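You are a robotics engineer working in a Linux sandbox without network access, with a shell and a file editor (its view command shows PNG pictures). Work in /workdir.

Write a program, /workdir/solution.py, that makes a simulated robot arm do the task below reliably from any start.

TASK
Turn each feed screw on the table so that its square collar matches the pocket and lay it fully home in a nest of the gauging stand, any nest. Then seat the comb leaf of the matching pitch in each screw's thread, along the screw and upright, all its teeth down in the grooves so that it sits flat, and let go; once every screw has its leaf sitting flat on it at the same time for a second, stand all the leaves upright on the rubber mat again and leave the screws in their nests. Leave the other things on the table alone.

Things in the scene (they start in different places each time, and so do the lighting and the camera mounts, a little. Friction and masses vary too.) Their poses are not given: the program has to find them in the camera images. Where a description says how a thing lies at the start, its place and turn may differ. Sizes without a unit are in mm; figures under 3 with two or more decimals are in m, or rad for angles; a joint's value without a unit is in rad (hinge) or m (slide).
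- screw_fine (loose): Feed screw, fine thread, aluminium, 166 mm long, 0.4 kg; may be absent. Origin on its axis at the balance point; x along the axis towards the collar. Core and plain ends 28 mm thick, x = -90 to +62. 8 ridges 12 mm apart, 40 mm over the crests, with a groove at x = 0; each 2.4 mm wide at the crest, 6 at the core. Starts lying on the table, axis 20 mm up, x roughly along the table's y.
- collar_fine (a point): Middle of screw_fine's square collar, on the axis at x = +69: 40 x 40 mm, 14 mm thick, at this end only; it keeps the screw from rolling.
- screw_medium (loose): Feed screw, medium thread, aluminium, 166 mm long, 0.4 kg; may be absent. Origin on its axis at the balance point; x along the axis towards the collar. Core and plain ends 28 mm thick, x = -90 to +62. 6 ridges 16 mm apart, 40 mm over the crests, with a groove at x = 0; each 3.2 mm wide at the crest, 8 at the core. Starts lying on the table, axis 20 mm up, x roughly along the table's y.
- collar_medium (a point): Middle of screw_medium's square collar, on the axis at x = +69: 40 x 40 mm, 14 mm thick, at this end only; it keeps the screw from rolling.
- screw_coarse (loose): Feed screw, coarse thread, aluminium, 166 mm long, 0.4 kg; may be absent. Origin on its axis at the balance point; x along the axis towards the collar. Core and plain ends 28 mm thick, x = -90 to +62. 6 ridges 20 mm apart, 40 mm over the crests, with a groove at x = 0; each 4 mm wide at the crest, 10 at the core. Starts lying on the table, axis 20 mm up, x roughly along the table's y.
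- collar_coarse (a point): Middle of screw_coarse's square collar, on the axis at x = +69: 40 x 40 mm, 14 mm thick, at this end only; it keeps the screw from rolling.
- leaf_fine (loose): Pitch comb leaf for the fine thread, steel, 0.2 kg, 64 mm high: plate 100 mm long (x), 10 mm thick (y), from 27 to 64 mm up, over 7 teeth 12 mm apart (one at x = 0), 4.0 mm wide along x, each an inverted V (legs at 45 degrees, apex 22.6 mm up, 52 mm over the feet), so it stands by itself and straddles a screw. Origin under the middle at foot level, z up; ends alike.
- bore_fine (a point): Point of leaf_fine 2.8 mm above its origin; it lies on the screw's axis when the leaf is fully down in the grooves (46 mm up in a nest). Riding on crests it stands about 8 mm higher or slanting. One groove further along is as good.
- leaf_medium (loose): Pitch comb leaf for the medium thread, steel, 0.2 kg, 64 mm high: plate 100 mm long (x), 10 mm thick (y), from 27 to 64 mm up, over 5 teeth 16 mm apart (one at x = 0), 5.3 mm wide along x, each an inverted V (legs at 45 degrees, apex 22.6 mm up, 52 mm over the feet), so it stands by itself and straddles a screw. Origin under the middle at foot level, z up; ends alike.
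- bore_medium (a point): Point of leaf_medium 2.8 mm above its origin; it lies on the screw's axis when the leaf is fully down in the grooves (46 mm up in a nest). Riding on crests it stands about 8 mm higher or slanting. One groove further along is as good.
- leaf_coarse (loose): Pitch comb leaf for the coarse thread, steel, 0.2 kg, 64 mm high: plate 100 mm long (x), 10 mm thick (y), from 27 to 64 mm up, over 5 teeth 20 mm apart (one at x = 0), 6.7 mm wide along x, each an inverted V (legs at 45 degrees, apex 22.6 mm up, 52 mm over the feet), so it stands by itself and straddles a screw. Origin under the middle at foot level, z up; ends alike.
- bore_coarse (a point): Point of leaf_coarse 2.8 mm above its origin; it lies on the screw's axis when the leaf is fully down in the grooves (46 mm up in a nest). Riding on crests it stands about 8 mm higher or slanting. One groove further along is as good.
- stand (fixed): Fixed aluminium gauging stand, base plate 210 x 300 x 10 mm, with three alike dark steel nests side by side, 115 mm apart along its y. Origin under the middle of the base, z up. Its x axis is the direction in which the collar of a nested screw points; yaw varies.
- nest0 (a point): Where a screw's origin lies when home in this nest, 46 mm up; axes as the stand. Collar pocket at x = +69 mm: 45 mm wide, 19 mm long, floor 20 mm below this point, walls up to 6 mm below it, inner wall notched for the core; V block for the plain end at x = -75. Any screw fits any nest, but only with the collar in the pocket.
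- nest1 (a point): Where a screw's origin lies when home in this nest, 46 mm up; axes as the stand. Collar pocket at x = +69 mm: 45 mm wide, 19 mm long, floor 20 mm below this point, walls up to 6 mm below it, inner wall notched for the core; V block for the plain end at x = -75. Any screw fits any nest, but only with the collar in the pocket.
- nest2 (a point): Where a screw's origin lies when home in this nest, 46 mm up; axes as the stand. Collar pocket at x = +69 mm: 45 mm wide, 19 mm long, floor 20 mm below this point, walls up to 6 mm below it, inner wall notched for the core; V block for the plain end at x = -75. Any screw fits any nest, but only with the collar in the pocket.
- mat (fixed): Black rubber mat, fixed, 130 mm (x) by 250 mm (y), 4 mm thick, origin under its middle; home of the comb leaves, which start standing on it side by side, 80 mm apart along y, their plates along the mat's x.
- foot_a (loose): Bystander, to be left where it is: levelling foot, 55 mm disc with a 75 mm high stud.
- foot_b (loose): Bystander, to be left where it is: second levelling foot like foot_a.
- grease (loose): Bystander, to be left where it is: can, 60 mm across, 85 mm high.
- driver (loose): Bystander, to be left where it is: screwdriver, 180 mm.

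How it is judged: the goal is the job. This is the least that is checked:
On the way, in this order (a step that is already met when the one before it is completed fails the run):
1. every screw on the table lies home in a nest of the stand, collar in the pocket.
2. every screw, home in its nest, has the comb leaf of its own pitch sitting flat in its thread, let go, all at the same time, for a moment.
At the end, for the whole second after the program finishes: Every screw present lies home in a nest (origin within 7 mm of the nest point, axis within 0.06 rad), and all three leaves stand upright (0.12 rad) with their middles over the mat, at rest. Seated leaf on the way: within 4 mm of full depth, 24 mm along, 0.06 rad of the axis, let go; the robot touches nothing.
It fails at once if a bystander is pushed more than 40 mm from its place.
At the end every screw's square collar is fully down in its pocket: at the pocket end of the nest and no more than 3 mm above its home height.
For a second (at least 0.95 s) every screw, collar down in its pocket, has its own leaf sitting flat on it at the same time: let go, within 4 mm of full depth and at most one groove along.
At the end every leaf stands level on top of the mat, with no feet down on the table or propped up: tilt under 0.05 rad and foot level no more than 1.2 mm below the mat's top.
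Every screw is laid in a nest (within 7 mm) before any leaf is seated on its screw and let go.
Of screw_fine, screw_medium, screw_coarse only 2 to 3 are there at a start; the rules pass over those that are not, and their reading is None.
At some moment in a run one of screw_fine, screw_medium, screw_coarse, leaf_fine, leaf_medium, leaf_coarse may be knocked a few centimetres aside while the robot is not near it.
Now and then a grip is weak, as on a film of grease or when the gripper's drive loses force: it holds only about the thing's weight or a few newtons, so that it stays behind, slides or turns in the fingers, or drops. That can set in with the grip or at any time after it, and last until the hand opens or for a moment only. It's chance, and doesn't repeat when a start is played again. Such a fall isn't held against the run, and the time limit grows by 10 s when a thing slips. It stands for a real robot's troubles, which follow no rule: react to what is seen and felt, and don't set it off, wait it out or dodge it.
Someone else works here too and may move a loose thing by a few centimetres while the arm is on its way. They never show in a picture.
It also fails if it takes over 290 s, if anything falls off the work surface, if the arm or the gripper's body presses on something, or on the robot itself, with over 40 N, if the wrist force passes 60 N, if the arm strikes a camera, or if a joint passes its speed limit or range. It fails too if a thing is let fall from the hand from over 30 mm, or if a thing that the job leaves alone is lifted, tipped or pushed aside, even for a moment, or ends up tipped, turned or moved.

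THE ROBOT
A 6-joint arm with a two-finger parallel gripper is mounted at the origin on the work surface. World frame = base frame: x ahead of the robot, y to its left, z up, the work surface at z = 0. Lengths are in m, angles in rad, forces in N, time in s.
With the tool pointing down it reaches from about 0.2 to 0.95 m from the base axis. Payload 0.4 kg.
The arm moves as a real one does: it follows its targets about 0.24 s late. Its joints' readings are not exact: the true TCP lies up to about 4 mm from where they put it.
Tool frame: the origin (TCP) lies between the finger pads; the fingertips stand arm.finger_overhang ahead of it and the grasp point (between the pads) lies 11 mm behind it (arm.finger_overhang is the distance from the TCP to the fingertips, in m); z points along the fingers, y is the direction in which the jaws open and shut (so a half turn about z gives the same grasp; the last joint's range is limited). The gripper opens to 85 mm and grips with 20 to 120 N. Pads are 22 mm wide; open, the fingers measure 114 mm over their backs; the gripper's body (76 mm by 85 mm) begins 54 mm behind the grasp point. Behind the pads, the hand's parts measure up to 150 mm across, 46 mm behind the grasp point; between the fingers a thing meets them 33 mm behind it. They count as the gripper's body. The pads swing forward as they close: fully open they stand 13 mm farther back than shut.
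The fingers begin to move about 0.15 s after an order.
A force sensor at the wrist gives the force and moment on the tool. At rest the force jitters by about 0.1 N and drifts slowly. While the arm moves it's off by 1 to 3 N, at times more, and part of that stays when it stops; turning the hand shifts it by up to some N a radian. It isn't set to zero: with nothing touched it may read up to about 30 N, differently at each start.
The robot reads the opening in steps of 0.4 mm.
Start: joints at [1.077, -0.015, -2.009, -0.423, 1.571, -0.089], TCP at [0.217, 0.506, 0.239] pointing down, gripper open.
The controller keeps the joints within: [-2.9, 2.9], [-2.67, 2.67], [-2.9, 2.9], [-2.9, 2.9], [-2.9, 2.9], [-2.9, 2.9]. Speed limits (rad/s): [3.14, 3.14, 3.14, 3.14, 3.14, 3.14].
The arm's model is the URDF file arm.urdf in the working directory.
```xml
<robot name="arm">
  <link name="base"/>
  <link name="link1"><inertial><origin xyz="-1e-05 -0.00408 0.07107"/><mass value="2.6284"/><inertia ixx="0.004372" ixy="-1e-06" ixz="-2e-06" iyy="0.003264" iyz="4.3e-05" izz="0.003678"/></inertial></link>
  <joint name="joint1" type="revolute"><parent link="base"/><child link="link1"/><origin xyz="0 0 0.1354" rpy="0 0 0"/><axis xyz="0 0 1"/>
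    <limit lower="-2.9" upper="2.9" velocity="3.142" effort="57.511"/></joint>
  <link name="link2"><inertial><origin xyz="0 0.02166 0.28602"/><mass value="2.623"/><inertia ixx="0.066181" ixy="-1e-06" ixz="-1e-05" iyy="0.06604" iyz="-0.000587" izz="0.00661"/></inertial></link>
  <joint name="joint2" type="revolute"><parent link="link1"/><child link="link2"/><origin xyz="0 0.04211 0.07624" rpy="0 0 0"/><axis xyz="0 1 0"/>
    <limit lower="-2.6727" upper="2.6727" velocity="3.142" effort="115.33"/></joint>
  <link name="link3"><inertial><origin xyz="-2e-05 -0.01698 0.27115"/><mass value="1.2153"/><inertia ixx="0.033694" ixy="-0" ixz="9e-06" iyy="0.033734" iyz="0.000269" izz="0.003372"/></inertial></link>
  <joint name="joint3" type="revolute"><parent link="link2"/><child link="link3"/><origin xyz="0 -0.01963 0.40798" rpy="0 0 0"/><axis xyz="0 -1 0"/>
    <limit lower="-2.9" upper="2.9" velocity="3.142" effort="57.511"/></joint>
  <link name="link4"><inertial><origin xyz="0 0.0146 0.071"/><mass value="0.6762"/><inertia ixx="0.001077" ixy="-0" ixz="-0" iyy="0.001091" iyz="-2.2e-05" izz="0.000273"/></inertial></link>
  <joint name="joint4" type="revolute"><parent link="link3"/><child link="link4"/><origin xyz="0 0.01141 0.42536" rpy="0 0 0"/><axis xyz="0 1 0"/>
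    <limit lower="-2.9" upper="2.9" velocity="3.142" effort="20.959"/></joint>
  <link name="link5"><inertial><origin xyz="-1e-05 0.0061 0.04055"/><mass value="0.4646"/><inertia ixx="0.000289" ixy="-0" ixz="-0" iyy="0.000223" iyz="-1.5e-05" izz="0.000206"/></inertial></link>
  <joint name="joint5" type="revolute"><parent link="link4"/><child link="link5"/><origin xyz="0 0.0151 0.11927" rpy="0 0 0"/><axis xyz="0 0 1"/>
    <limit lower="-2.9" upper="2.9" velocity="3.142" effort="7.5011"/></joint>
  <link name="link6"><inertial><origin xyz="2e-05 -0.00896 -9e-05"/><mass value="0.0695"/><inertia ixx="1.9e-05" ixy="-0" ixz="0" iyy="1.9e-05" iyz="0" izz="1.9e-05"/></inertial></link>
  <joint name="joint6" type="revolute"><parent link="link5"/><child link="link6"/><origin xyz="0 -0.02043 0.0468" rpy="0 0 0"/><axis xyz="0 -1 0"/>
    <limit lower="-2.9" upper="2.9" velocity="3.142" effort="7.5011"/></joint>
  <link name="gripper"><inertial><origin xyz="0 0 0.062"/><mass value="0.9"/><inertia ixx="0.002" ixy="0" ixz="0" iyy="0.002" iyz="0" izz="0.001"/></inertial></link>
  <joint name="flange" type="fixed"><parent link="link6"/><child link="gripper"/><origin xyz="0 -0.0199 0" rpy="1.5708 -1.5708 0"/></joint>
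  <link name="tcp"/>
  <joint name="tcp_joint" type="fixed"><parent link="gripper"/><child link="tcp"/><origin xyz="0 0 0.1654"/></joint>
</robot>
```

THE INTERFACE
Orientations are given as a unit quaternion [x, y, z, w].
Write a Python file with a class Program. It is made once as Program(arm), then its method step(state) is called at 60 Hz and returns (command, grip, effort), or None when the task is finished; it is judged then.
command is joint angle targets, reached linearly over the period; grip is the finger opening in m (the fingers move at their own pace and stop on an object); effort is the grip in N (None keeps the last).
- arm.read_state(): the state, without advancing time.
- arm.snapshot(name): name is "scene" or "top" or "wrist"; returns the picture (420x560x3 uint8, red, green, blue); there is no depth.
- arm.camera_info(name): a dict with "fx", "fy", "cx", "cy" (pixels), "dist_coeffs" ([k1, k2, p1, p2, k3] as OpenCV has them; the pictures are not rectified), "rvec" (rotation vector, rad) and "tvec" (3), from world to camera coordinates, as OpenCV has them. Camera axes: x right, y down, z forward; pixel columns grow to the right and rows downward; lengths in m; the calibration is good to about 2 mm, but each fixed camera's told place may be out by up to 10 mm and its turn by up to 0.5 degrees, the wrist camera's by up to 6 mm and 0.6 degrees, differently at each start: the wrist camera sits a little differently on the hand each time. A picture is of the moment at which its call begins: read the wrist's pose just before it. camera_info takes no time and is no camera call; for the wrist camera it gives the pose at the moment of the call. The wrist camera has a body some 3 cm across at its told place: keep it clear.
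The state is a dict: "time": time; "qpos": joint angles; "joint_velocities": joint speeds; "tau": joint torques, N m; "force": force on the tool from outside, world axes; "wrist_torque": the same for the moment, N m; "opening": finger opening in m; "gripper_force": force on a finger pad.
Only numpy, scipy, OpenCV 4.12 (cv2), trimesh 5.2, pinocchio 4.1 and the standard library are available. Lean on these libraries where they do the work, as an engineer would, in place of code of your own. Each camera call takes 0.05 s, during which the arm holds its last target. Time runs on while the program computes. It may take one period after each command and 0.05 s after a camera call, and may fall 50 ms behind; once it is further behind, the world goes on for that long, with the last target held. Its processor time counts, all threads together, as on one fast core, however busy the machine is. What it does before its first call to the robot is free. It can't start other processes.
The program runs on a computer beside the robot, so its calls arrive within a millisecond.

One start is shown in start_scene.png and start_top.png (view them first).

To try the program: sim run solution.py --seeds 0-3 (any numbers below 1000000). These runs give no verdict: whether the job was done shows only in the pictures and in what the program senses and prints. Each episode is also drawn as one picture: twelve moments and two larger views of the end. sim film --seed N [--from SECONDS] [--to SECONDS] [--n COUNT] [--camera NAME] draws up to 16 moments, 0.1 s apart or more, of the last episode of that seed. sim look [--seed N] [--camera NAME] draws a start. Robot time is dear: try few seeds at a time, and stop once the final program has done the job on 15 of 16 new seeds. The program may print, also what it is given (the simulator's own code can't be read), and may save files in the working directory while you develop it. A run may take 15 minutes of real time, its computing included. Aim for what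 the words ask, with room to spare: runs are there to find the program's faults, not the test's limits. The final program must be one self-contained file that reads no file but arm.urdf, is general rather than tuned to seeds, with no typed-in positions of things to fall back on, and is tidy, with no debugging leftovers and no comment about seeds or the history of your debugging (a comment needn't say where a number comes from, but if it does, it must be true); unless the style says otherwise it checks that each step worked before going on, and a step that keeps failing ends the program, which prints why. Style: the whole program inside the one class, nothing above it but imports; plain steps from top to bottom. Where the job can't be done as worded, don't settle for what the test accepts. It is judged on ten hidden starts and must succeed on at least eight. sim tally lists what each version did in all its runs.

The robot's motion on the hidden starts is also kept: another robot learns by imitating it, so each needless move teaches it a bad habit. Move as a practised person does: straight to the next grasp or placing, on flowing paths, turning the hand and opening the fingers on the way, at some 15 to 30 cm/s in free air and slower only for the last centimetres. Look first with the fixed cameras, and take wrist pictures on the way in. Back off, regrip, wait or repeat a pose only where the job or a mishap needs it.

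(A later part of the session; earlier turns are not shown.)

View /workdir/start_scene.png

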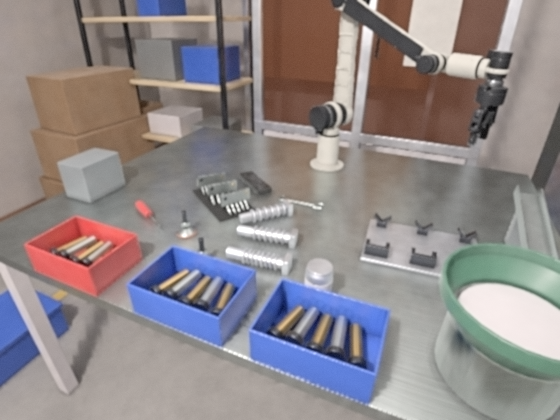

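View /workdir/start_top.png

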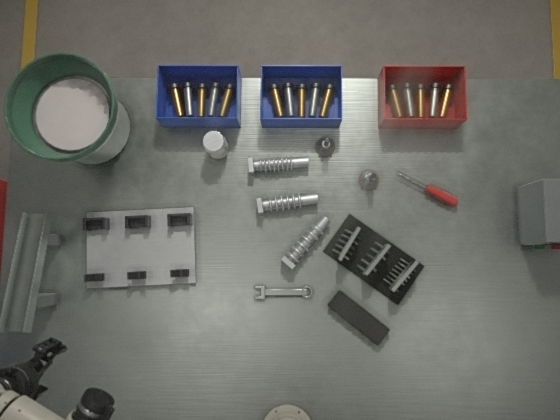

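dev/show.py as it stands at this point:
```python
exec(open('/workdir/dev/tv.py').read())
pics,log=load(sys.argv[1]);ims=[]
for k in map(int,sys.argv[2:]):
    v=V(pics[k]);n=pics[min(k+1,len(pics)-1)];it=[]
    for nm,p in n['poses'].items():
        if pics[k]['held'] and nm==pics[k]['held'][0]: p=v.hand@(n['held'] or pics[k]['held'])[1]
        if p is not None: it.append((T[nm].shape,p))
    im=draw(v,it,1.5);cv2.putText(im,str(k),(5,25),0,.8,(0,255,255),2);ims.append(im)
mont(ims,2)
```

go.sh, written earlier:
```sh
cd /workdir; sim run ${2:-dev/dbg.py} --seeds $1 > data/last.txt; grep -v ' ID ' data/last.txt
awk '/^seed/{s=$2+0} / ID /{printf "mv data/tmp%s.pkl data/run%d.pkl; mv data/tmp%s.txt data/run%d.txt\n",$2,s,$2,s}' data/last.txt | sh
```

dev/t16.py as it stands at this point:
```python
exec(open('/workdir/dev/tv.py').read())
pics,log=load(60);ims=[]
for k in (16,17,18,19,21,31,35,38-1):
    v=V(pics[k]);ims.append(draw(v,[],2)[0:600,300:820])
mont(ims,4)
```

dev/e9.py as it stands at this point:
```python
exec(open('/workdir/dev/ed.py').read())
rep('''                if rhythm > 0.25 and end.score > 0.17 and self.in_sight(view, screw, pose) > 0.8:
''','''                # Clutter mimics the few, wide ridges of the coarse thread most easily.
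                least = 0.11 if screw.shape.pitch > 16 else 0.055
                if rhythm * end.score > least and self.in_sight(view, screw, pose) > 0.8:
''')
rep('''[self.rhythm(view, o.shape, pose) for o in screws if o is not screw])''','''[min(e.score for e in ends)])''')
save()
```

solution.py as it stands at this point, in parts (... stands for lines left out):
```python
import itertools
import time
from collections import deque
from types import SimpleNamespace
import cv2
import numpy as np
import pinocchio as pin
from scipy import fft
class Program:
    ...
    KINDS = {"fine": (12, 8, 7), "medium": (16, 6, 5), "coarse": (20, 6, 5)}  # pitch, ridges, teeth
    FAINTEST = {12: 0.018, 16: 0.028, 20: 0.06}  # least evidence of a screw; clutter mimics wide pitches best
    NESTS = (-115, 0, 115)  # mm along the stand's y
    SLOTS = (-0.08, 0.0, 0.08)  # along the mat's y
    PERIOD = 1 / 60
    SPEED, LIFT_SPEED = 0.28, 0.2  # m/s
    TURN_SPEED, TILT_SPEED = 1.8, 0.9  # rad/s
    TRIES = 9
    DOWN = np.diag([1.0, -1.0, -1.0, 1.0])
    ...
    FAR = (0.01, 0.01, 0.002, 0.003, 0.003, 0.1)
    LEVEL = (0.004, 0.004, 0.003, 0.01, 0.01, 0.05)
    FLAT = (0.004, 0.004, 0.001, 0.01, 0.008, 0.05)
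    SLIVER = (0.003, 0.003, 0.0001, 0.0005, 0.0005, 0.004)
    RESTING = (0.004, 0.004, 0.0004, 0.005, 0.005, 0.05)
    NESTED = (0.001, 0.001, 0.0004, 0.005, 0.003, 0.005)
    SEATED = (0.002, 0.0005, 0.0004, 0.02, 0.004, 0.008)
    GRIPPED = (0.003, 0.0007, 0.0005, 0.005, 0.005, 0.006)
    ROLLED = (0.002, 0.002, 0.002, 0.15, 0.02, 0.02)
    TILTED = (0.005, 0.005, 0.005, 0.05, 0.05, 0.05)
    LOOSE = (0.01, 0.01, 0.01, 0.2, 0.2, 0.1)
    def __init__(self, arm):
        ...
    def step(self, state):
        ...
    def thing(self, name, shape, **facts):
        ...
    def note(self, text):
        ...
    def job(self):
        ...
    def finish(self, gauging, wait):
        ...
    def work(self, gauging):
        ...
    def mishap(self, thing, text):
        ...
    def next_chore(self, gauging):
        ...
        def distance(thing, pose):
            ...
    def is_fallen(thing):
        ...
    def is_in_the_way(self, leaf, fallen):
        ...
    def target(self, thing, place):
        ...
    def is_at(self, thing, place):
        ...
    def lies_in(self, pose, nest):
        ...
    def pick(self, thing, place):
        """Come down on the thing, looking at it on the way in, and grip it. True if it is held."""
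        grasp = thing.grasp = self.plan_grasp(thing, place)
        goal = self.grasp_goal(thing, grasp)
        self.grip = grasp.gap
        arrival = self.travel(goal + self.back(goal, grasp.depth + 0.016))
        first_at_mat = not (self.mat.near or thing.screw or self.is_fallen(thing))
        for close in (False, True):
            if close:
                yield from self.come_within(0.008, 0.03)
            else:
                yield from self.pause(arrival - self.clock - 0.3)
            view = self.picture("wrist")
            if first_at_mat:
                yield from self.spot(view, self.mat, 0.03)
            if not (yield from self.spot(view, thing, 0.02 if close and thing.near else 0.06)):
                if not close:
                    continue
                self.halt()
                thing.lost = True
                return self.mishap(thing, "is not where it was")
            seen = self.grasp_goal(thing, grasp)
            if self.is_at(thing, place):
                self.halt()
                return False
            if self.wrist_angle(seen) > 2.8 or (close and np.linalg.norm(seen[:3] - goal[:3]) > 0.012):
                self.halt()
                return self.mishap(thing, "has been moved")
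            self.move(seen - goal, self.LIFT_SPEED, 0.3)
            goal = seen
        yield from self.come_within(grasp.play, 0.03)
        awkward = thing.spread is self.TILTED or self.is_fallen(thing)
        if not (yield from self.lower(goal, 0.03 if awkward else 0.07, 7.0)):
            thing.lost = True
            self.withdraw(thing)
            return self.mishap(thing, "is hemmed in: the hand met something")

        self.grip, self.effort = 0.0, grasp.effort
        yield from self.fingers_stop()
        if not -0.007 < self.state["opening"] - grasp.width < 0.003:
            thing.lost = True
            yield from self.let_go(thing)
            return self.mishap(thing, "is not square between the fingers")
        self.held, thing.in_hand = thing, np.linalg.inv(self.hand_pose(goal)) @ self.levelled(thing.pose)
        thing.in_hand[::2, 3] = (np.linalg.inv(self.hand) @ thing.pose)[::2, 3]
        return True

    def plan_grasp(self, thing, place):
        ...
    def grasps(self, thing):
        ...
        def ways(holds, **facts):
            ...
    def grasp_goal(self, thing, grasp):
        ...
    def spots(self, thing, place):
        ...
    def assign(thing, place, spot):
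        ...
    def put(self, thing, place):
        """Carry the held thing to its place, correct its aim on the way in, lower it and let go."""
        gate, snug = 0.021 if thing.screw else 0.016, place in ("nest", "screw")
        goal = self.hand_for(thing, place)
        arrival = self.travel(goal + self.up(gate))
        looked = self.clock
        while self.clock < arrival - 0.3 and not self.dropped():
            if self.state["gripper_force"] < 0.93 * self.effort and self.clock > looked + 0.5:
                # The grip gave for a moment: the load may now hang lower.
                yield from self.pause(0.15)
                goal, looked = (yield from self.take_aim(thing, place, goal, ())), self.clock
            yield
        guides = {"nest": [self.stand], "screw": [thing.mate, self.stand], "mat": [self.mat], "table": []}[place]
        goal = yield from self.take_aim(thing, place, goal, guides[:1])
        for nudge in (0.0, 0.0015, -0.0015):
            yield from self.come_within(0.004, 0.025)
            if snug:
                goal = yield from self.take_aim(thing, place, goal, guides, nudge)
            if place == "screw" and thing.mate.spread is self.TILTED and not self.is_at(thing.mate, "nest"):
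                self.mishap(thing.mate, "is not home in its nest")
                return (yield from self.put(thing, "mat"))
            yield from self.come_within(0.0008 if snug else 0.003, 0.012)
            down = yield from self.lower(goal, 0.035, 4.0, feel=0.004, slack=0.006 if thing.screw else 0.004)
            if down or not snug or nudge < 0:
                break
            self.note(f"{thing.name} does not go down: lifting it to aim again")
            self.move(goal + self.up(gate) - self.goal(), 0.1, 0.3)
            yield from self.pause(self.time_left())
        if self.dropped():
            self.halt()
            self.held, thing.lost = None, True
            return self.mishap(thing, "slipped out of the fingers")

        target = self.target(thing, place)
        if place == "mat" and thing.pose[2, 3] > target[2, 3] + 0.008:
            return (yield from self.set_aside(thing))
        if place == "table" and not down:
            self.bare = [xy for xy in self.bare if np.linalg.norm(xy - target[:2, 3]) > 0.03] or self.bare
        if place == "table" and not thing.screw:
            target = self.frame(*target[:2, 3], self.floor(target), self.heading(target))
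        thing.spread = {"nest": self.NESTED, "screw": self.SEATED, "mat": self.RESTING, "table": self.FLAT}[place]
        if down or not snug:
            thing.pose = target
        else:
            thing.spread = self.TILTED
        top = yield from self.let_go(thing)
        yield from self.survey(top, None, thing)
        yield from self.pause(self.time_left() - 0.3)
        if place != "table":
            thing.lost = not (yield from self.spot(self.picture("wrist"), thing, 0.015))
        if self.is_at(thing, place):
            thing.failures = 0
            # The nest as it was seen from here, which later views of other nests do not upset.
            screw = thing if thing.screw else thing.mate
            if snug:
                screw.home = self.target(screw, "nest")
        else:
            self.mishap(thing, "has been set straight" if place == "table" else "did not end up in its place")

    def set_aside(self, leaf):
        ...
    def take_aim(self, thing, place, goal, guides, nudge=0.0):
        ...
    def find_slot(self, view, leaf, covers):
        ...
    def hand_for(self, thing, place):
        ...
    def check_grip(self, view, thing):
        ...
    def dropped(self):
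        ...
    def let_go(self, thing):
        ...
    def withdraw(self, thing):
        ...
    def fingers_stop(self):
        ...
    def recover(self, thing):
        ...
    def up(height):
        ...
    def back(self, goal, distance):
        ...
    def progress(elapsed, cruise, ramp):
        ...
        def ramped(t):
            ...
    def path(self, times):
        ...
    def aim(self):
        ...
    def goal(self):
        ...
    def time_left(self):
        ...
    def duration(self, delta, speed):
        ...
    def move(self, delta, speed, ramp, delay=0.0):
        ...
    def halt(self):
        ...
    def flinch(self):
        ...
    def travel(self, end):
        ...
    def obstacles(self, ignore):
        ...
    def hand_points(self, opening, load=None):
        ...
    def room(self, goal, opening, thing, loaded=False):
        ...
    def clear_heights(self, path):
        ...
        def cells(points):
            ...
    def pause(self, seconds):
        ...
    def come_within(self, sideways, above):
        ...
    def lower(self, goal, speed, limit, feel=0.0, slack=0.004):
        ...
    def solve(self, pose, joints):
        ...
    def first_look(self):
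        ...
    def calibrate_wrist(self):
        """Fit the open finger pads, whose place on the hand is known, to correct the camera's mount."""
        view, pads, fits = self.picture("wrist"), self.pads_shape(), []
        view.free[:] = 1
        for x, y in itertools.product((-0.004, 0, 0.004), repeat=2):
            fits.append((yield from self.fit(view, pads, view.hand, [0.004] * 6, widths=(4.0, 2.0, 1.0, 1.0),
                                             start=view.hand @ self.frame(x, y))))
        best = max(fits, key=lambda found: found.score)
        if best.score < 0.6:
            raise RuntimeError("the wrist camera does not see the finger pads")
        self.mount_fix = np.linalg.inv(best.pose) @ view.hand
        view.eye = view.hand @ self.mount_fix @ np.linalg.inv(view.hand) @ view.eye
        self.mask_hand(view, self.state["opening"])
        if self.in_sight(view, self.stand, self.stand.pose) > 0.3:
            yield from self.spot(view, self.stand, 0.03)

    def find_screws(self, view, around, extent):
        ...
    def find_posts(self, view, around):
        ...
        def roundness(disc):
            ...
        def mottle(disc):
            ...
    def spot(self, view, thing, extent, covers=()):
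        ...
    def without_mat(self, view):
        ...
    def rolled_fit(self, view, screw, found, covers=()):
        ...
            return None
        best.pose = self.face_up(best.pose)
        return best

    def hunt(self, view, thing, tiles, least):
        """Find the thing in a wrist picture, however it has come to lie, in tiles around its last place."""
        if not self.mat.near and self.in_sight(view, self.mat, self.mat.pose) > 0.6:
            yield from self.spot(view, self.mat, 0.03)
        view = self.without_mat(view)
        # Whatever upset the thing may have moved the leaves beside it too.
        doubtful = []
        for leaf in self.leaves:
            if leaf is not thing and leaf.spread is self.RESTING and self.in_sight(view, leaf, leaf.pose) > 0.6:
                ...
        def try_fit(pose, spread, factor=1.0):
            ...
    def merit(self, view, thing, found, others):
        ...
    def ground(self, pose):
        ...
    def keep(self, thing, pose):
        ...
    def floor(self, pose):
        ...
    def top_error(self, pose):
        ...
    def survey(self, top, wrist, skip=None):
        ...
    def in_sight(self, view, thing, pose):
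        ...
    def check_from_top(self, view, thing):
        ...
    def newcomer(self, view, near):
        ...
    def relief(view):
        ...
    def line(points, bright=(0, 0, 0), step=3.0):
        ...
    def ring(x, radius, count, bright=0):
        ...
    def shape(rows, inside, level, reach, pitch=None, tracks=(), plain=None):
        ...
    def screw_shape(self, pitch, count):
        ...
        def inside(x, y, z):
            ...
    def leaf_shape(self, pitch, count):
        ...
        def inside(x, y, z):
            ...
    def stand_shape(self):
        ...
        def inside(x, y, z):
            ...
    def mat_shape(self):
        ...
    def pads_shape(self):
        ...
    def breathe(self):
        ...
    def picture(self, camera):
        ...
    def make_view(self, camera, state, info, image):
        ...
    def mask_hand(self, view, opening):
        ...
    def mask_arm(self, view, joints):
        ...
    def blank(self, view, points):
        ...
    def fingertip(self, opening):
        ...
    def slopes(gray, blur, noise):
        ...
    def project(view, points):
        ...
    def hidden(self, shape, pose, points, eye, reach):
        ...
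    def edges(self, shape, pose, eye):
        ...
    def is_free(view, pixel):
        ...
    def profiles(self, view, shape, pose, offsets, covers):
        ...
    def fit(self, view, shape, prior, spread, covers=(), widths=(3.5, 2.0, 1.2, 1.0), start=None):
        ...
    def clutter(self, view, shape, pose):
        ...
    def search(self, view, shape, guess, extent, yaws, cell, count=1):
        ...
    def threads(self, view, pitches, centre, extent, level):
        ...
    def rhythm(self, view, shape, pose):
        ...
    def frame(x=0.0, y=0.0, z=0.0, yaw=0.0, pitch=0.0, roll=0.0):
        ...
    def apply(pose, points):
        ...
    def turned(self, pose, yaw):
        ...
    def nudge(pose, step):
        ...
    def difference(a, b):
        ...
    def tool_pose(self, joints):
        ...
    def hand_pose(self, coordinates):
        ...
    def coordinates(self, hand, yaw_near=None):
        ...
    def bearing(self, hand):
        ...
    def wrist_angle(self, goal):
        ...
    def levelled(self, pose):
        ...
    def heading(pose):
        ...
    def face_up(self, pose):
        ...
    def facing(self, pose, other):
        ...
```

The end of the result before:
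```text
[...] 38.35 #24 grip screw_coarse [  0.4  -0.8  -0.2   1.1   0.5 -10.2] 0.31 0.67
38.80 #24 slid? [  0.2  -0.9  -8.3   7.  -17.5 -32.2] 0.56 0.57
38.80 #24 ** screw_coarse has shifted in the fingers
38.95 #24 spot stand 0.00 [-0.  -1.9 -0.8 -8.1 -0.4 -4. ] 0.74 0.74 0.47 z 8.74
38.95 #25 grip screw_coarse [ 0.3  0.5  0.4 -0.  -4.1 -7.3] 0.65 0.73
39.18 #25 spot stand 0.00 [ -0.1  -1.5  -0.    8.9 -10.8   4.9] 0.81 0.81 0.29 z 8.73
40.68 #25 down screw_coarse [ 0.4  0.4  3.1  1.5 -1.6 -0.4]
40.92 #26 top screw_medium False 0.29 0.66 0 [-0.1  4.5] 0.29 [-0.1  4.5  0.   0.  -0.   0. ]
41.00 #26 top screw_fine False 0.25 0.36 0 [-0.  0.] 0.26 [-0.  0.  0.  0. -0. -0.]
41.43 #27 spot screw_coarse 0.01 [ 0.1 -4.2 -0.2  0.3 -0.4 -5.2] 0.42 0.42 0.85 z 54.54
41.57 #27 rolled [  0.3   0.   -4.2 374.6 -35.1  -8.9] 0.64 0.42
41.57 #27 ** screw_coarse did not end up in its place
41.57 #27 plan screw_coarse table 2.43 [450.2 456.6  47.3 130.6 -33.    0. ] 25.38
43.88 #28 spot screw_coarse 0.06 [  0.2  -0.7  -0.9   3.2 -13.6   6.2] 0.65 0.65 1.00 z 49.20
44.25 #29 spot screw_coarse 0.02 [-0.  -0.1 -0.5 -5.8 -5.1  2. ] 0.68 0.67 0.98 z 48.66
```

```bash
cd /workdir && python3 dev/show.py 405 1 2 4 5 23 25
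```

View /workdir/pics/a.png

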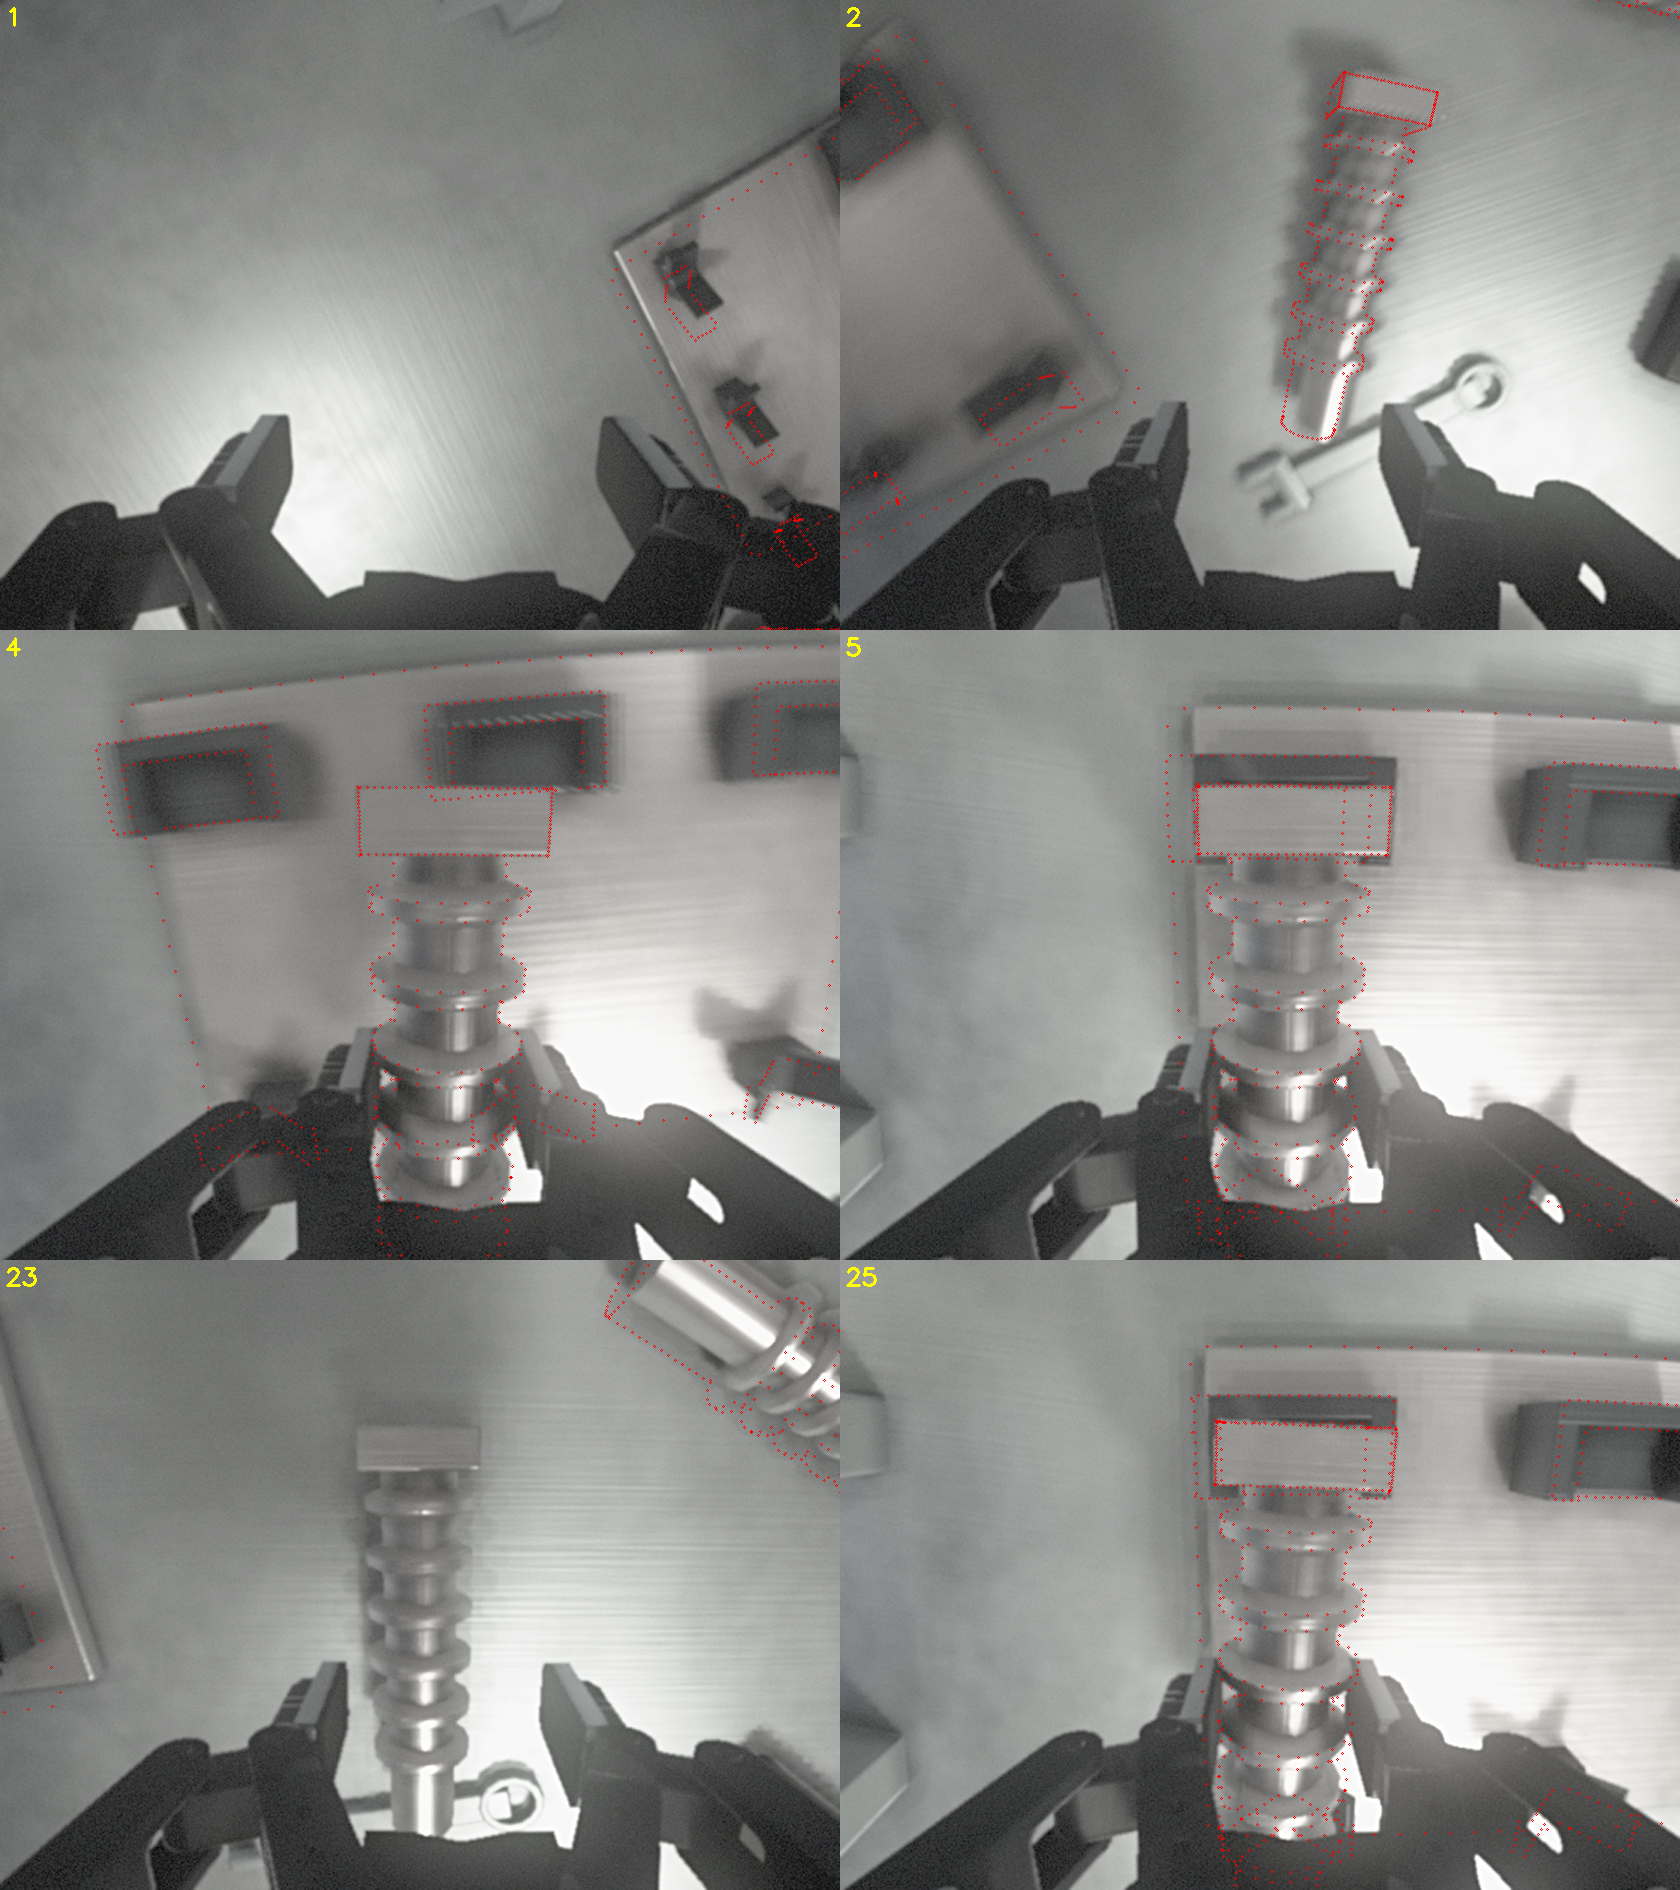

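```bash
cd /workdir && cp data/run405.pkl data/run1405.pkl; cat > dev/t25.py <<'E'
exec(open('/workdir/dev/tv.py').read())
import time
for seed in (1405,308,60,26,5,89,104,101,42,9):
  pics,log=load(seed)
  for k,p in enumerate(pics[:-1]):
    if p['cam']!='wrist' or not p['held'] or p['held'][0][0]!='s': continue
    st=p['state'];q=np.array(st['qpos']);H=P.tool_pose(q);sp=np.linalg.norm((P.tool_pose(q+np.array(st['joint_velocities'])*1e-3)-H)[:2,3])*1e3
    if sp>.08 or H[1,3]<.1: continue
    v=V(p);cov=[(T[p['held'][0]].shape,H@p['held'][1])];pr0=P.levelled(pics[k+1]['poses']['stand'])
    if seed==1405: pr0=P.levelled(pics[6]['poses']['stand'])
    r=[];t=time.process_time()
    for x,y in [(0,y) for y in (-12,-8,-4,0,4,8,12)]+[(x,0) for x in (-8,-4,4,8)]:
        f=run(P.fit(v,P.stand.shape,pr0,P.SLIVER,cov,start=pr0@P.frame(x/1e3,y/1e3)));d=P.difference(pr0,f.pose);r.append((f.score,*(d[:2]*1e3),f.share))
    r.sort(reverse=True);b=r[0];o=next((x for x in r if np.hypot(x[1]-b[1],x[2]-b[2])>2.5),(0,0,0,0))
    print(seed,k,np.array(b),np.array(o[:3]),'%.0f ms'%((time.process_time()-t)*1e3/11))
E
python3 dev/t25.py
```

```text
1405 5 [ 0.83 -0.09 -8.06  0.3 ] [ 0.76  0.03 -0.12] 10 ms
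1405 6 [ 0.76 -0.25 -8.26  0.27] [ 0.61 -0.14 -0.23] 10 ms
1405 7 [ 0.94  0.15 -8.3   0.27] [ 0.79  0.08 -0.2 ] 9 ms
1405 12 [ 0.82  0.39 -8.26  0.31] [0.72 0.39 0.33] 12 ms
1405 13 [ 0.82 -0.77 -8.12  0.28] [ 0.72 -0.69 -2.21] 11 ms
1405 14 [ 0.85  0.31 -8.34  0.31] [ 0.7   0.36 -0.14] 11 ms
1405 25 [ 0.83  0.14 -8.17  0.33] [0.77 0.21 0.56] 11 ms
308 5 [ 0.85 -0.03 -0.09  0.18] [ 0.69 -0.05  4.84] 9 ms
308 11 [ 0.76  0.02 -0.07  0.34] [0.52 0.05 7.35] 11 ms
308 17 [ 0.69  0.03 -0.06  0.11] [0.68 0.08 4.5 ] 8 ms
60 5 [ 0.86 -0.04  0.04  0.48] [ 0.7  -0.1   7.83] 12 ms
60 11 [0.61 0.   0.   0.19] [ 0.52  0.05 -5.94] 8 ms
26 5 [ 0.97 -0.09 -0.    0.5 ] [ 0.75 -0.09  8.05] 13 ms
26 11 [ 0.83 -0.34 -0.2   0.36] [ 0.68 -0.39  7.26] 12 ms
5 5 [0.79 0.2  0.35 0.13] [ 0.7   0.14 -4.97] 9 ms
5 11 [0.73 0.05 0.1  0.53] [ 0.68  0.03 -7.52] 14 ms
5 17 [ 0.69  0.24 -0.41  0.34] [0.59 0.17 6.91] 10 ms
89 5 [ 0.76 -0.07  0.27  0.44] [  0.51   0.28 -12.53] 12 ms
89 11 [ 0.69 -0.11  0.28  0.33] [ 0.5  -0.09  6.36] 10 ms
89 17 [ 0.71  0.09 -0.19  0.36] [0.61 0.01 7.33] 10 ms
104 5 [ 0.86 -0.19  0.    0.22] [ 0.67 -0.14  5.04] 9 ms
104 11 [ 0.69 -0.05  0.01  0.35] [ 0.53  0.13 -6.39] 11 ms
104 17 [ 0.79  0.01 -0.38  0.37] [0.69 0.05 7.39] 12 ms
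101 5 [ 0.8  -0.21  0.07  0.58] [ 0.64 -0.25  7.9 ] 16 ms
101 11 [ 0.73 -0.34  0.31  0.37] [ 0.64 -0.24 -3.44] 12 ms
101 36 [ 0.87 -0.29  0.02  0.34] [ 0.7  -0.33  7.69] 11 ms
101 37 [ 0.72 -0.39 -0.17  0.38] [ 0.68 -0.46  7.54] 12 ms
42 5 [ 0.8  -0.13  0.18  0.58] [ 0.66 -0.2  -7.64] 16 ms
42 11 [ 0.88 -0.16  0.12  0.27] [ 0.78 -0.33 -7.66] 11 ms
9 5 [ 0.68 -0.25  0.45  0.52] [ 0.59 -0.33 -6.65] 16 ms
9 11 [ 0.66 -0.7   0.42  0.37] [  0.55  -0.58 -10.16] 12 ms
```

```bash
cd /workdir && cat > dev/e20.py <<'E'
exec(open('/workdir/dev/ed.py').read())
fn('spot','''
    def spot_fixture(self, view, fixture, covers=()):
        """Find the stand or the mat in a wrist picture, and keep its new pose."""
        prior = self.levelled(fixture.pose)
        if fixture.near:
            # One side of a wall can pass for the other, so the fit starts from several places.
            found = yield from self.fit(view, fixture.shape, prior, self.KNOWN, covers)
            rival = found.score + 0.04
            for x, y in ((0, 0.004), (0, -0.004), (0, 0.008), (0, -0.008), (0.006, 0), (-0.006, 0)):
                other = yield from self.fit(view, fixture.shape, prior @ self.frame(x, y), self.KNOWN, covers)
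                if other.score > rival:
                    found, rival = other, other.score
        else:
            found, = yield from self.search(view, fixture.shape, prior, (0.03, 0.03), [0.0], 0.003)
        # Only a good part of it in sight tells its height and tilt.
        if not fixture.near or found.share > 0.3:
            found = yield from self.fit(view, fixture.shape, found.pose, self.LEVEL, covers)
        self.debug("spot", fixture.name, 1000 * self.difference(fixture.pose, found.pose), found.score, found.share, "z", 1000 * found.pose[2, 3])
        if found.score > 0.45 and found.share > 0.1:
            self.keep(fixture, found.pose)

    def spot(self, view, thing, extent, covers=()):
        """Find a screw or leaf in a wrist picture, up to `extent` from where it was, and keep its new pose."""
        view = self.without_mat(view)
        found = yield from self.fit(view, thing.shape, thing.pose, thing.spread, covers)
        stay = found.score
        if extent:
            yaws = np.arange(-4, 5) * (0.08 if extent > 0.03 else 0.03)
            options = yield from self.search(view, thing.shape, thing.pose, (extent, extent), yaws,
                                             0.0015, 3 if extent > 0.03 else 1)
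            best = max(options, key=lambda option: option.score * (
                1 if self.is_fallen(thing) else min(self.rhythm(view, thing.shape, option.pose), 0.5)))
            starts = [self.turned(best.pose, yaw) for yaw in (0, -0.04, 0.04)]
            starts += [best.pose @ self.frame(x=step * thing.shape.pitch / 3000) for step in (-3, 3, -1, 1)]
            rival = max(found.score + (0.15 if thing.spread in (self.NESTED, self.SEATED) else 0), 0.35)
            for start in starts:
                if rival < 0.8:
                    other = yield from self.fit(view, thing.shape, start, thing.spread, covers)
                    if other.score > rival:
                        found, rival = other, other.score
        self.debug("spot", thing.name, extent, 1000 * self.difference(thing.pose, found.pose), found.score, stay, found.share, "z", 1000 * found.pose[2, 3])
        if thing.screw and (rolled := (yield from self.rolled_fit(view, thing, found, covers))):
            found, thing.spread = rolled, self.TILTED
        # A leaf stands out little from the thread under it, and well from the mat.
        least = {self.SEATED: 0.2, self.RESTING: 0.52}.get(thing.spread, 0.35)
        if found.score < least or found.share < 0.2:
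            return False
        self.keep(thing, found.pose)
        return True
''')
rep("    SLIVER =","    KNOWN =")
rep("yield from self.spot(view, self.mat, 0.03)","yield from self.spot_fixture(view, self.mat)",0)
rep("yield from self.spot(view, self.stand, 0.03)","yield from self.spot_fixture(view, self.stand)")
fn('take_aim','''
    def take_aim(self, thing, place, goal, close=False, nudge=0.0):
        """See the held thing and what fixes its place in one wrist picture, and steer for where they meet.
        Pictures taken on the way are blurred; the close one is sharp."""
        if self.dropped():
            return goal
        view = self.picture("wrist")
        yield from self.check_grip(view, thing)
        covers = [(thing.shape, view.hand @ thing.in_hand)]
        if np.linalg.norm(view.hand[:2, 3] - goal[:2]) < 0.12:
            if place == "screw":
                yield from self.spot(view, thing.mate, 0.0, covers)
            if place == "mat":
                covers += yield from self.find_slot(view, thing, covers)
            fixture = self.mat if place == "mat" else self.stand
            if place != "table" and (close or not fixture.near):
                yield from self.spot_fixture(view, fixture, covers)
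        better = self.hand_for(thing, place)
        better[:3] += nudge * self.stand.pose[:3, 0]
        self.move(better - goal, 0.1, 0.25)
        return better
''')
rep("self.take_aim(thing, place, goal, ()))","self.take_aim(thing, place, goal))")
rep('''        guides = {"nest": [self.stand], "screw": [thing.mate, self.stand], "mat": [self.mat], "table": []}[place]
        goal = yield from self.take_aim(thing, place, goal, guides[:1])
''','''        goal = yield from self.take_aim(thing, place, goal)
''')
rep("goal, guides, nudge)","goal, True, nudge)")
save()
E
python3 dev/e20.py; python3 - <<'E'
exec(open('/workdir/dev/tv.py').read())
# distance from the goal at which the far picture is taken
for seed in (308,60,104,1405):
  pics,log=load(seed);o=[]
  for k,p in enumerate(pics[:-1]):
    if p['held'] and not pics[k-1]['held']:
        n=next(x for x in pics[k:] if not x['held']);o.append(round(1000*np.linalg.norm((P.tool_pose(p['state']['qpos'])-P.tool_pose(n['state']['qpos']))[:2,3])))
  print(seed,o)
E
sh dev/go.sh 405,308; grep 'spot stand\|spot mat\|down' data/run405.txt data/run308.txt | cut -c1-150
```

```text
308 [60, 58, 56, 59, 57, 58, 61, 59, 61]
60 [53, 52, 62, 62, 58, 61]
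104 [58, 59, 57, 58, 60, 58, 58, 60, 59]
1405 [86, 6, 57, 57]
seed 405: ran (96.0 s, 0.27 s of it while the program computed)
  peaks (forces smoothed over 0.04 s; joint_speed as a share of its limit): {'wrist_N': 11.71, 'joint_speed': 0.39}; upsets: ['leaf_medium knocked at 69.0 s']
  printed:
    0.8 s: found screw_medium, screw_fine, screw_coarse
    61.2 s: every screw has its leaf sitting flat on it
    88.3 s: leaf_medium has been moved
    94.5 s: done: the screws are in their nests and the leaves stand on the mat
seed 308: ran (88.2 s, 0.2 s of it while the program computed)
  peaks (forces smoothed over 0.04 s; joint_speed as a share of its limit): {'wrist_N': 10.53, 'joint_speed': 0.34}; upsets: ['screw_fine was moved 21 mm at 2.6 s', 'screw_coarse knocked at 50.6 s']
  printed:
    0.8 s: found screw_medium, screw_fine, screw_coarse
    58.5 s: every screw has its leaf sitting flat on it
    86.8 s: done: the screws are in their nests and the leaves stand on the mat
seed 308 drawn, picture: /workdir/pics/film_180_308.png
seed 405 drawn, picture: /workdir/pics/film_180_405.png
2 run
data/run405.txt:7.13 #4 spot stand [ 6.  21.9 -0.   8.8 -0.7 -5.2] 0.73 0.59 z -0.09
data/run405.txt:7.75 #5 spot stand [-1.5 -6.3  0.1 -8.8  0.9 -1.2] 0.91 0.29 z -0.08
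data/run405.txt:9.55 #5 down screw_coarse [ 0.1  0.2 -0.2  0.4 -0.9 -0.1]
data/run405.txt:17.35 #11 spot stand [ 1.1 -0.7 -1.8  4.3 -8.4  0.1] 0.75 0.57 z -1.88
data/run405.txt:18.75 #11 down screw_fine [ 0.3  0.3  1.6  1.3 -0.9 -4.8]
data/run405.txt:25.73 #17 spot stand [ 0.4 -0.5  0.8 -1.   7.1  3.3] 0.83 0.37 z -1.11
data/run405.txt:27.02 #17 down screw_medium [ 1.1  0.6  1.   1.8 -2.4 -4.7]
data/run405.txt:29.77 #20 spot mat [-1.6  2.3 -1.3  3.8  0.3 -5.4] 1.01 0.65 z -1.56
data/run405.txt:30.25 #21 spot mat [ 0.4 -1.5 -0.8 -3.4  0.   1.7] 1.04 0.65 z -2.35
data/run405.txt:35.45 #23 spot stand [-1.6  0.7  0.1 -4.6 -9.3 -5.3] 0.67 0.45 z -1.05
data/run405.txt:37.03 #23 down leaf_coarse [ 1.1 -0.2 -2.5  0.6 -2.5  0.1]
data/run405.txt:46.57 #29 spot stand [ 0.8 -0.3 -0.8  5.2 -0.4  0.1] 0.67 0.68 z -1.86
data/run405.txt:48.12 #29 down leaf_fine [ 0.3  0.2 -1.6 -0.3 -1.2  0.2]
data/run405.txt:57.37 #35 spot stand [ 1.1 -0.3  0.2 -5.1  3.8 -0.4] 0.81 0.49 z -1.62
data/run405.txt:59.22 #35 down leaf_medium [ 0.5 -0.5 -2.7 -2.7 -1.8  1.6]
data/run405.txt:67.65 #42 down leaf_medium [-0.3  0.1  0.8 -1.  -0.2 -4.4]
data/run405.txt:77.67 #47 down leaf_fine [-0.3  0.1  1.  -1.2 -0.2  0.4]
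data/run405.txt:87.88 #52 down leaf_coarse [-0.3  0.   1.6 -1.2 -0.  -2.7]
data/run405.txt:93.27 #57 down leaf_medium [-0.2  0.3 -0.2  0.4  0.7 -0.5]
data/run308.txt:7.72 #4 spot stand [  0.2   2.8  -0.4 -10.4   4.4   7.5] 0.77 0.37 z -2.11
data/run308.txt:8.27 #5 spot stand [ 0.6 -0.6  0.  10.9 -3.9 -2.2] 0.84 0.18 z -2.10
data/run308.txt:9.63 #5 down screw_fine [ 0.3  0.1  1.8  0.7 -0.8 -5. ]
data/run308.txt:17.33 #11 spot stand [ 0.3 -0.1  0.2 -3.7  1.  -2.7] 0.78 0.34 z -1.92
data/run308.txt:18.27 #11 down screw_coarse [ 0.3  0.   1.  -0.5 -1.5 -1.5]
data/run308.txt:24.93 #17 spot stand [ 0.6  0.  -0.   3.7 -1.  -0.2] 0.69 0.11 z -1.93
data/run308.txt:26.00 #17 down screw_medium [ 0.  -0.   1.3 -0.6  0.4  3.4]
data/run308.txt:29.38 #20 spot mat [-6.9 -0.3 -1.5 -1.2  4.3  5.2] 1.14 0.91 z -1.19
data/run308.txt:29.85 #21 spot mat [-0.2  0.4  0.2 -3.4  2.3 -0.1] 1.04 0.74 z -1.03
data/run308.txt:35.58 #23 spot stand [-0.4  0.8  3.4  3.9 -3.4  4.1] 0.80 0.45 z 1.47
data/run308.txt:37.00 #23 down leaf_fine [ 0.2  0.  -0.3 -0.  -0.8 -0.3]
data/run308.txt:45.97 #29 spot stand [-0.1  0.   0.7  0.4  6.2 -1.5] 0.76 0.67 z 2.12
data/run308.txt:46.82 #29 down leaf_coarse [ 0.5 -0.1  0.2 -1.5 -2.3  0.1]
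data/run308.txt:55.58 #35 spot stand [ 0.4  0.1 -0.9 -4.5 -5.2 -1.2] 0.75 0.45 z 1.17
data/run308.txt:56.58 #35 down leaf_medium [ 0.4 -0.2 -0.6 -2.1 -2.1  0.5]
data/run308.txt:64.78 #42 down leaf_medium [ -0.5   0.2  -1.1   9.3 -11.8  -0. ]
data/run308.txt:74.55 #47 down leaf_coarse [ -0.5   0.1  -1.3   9.1 -12.1   0.1]
data/run308.txt:85.55 #52 down leaf_fine [ -0.4   0.1  -0.4   9.3 -12.1   0.1]
```

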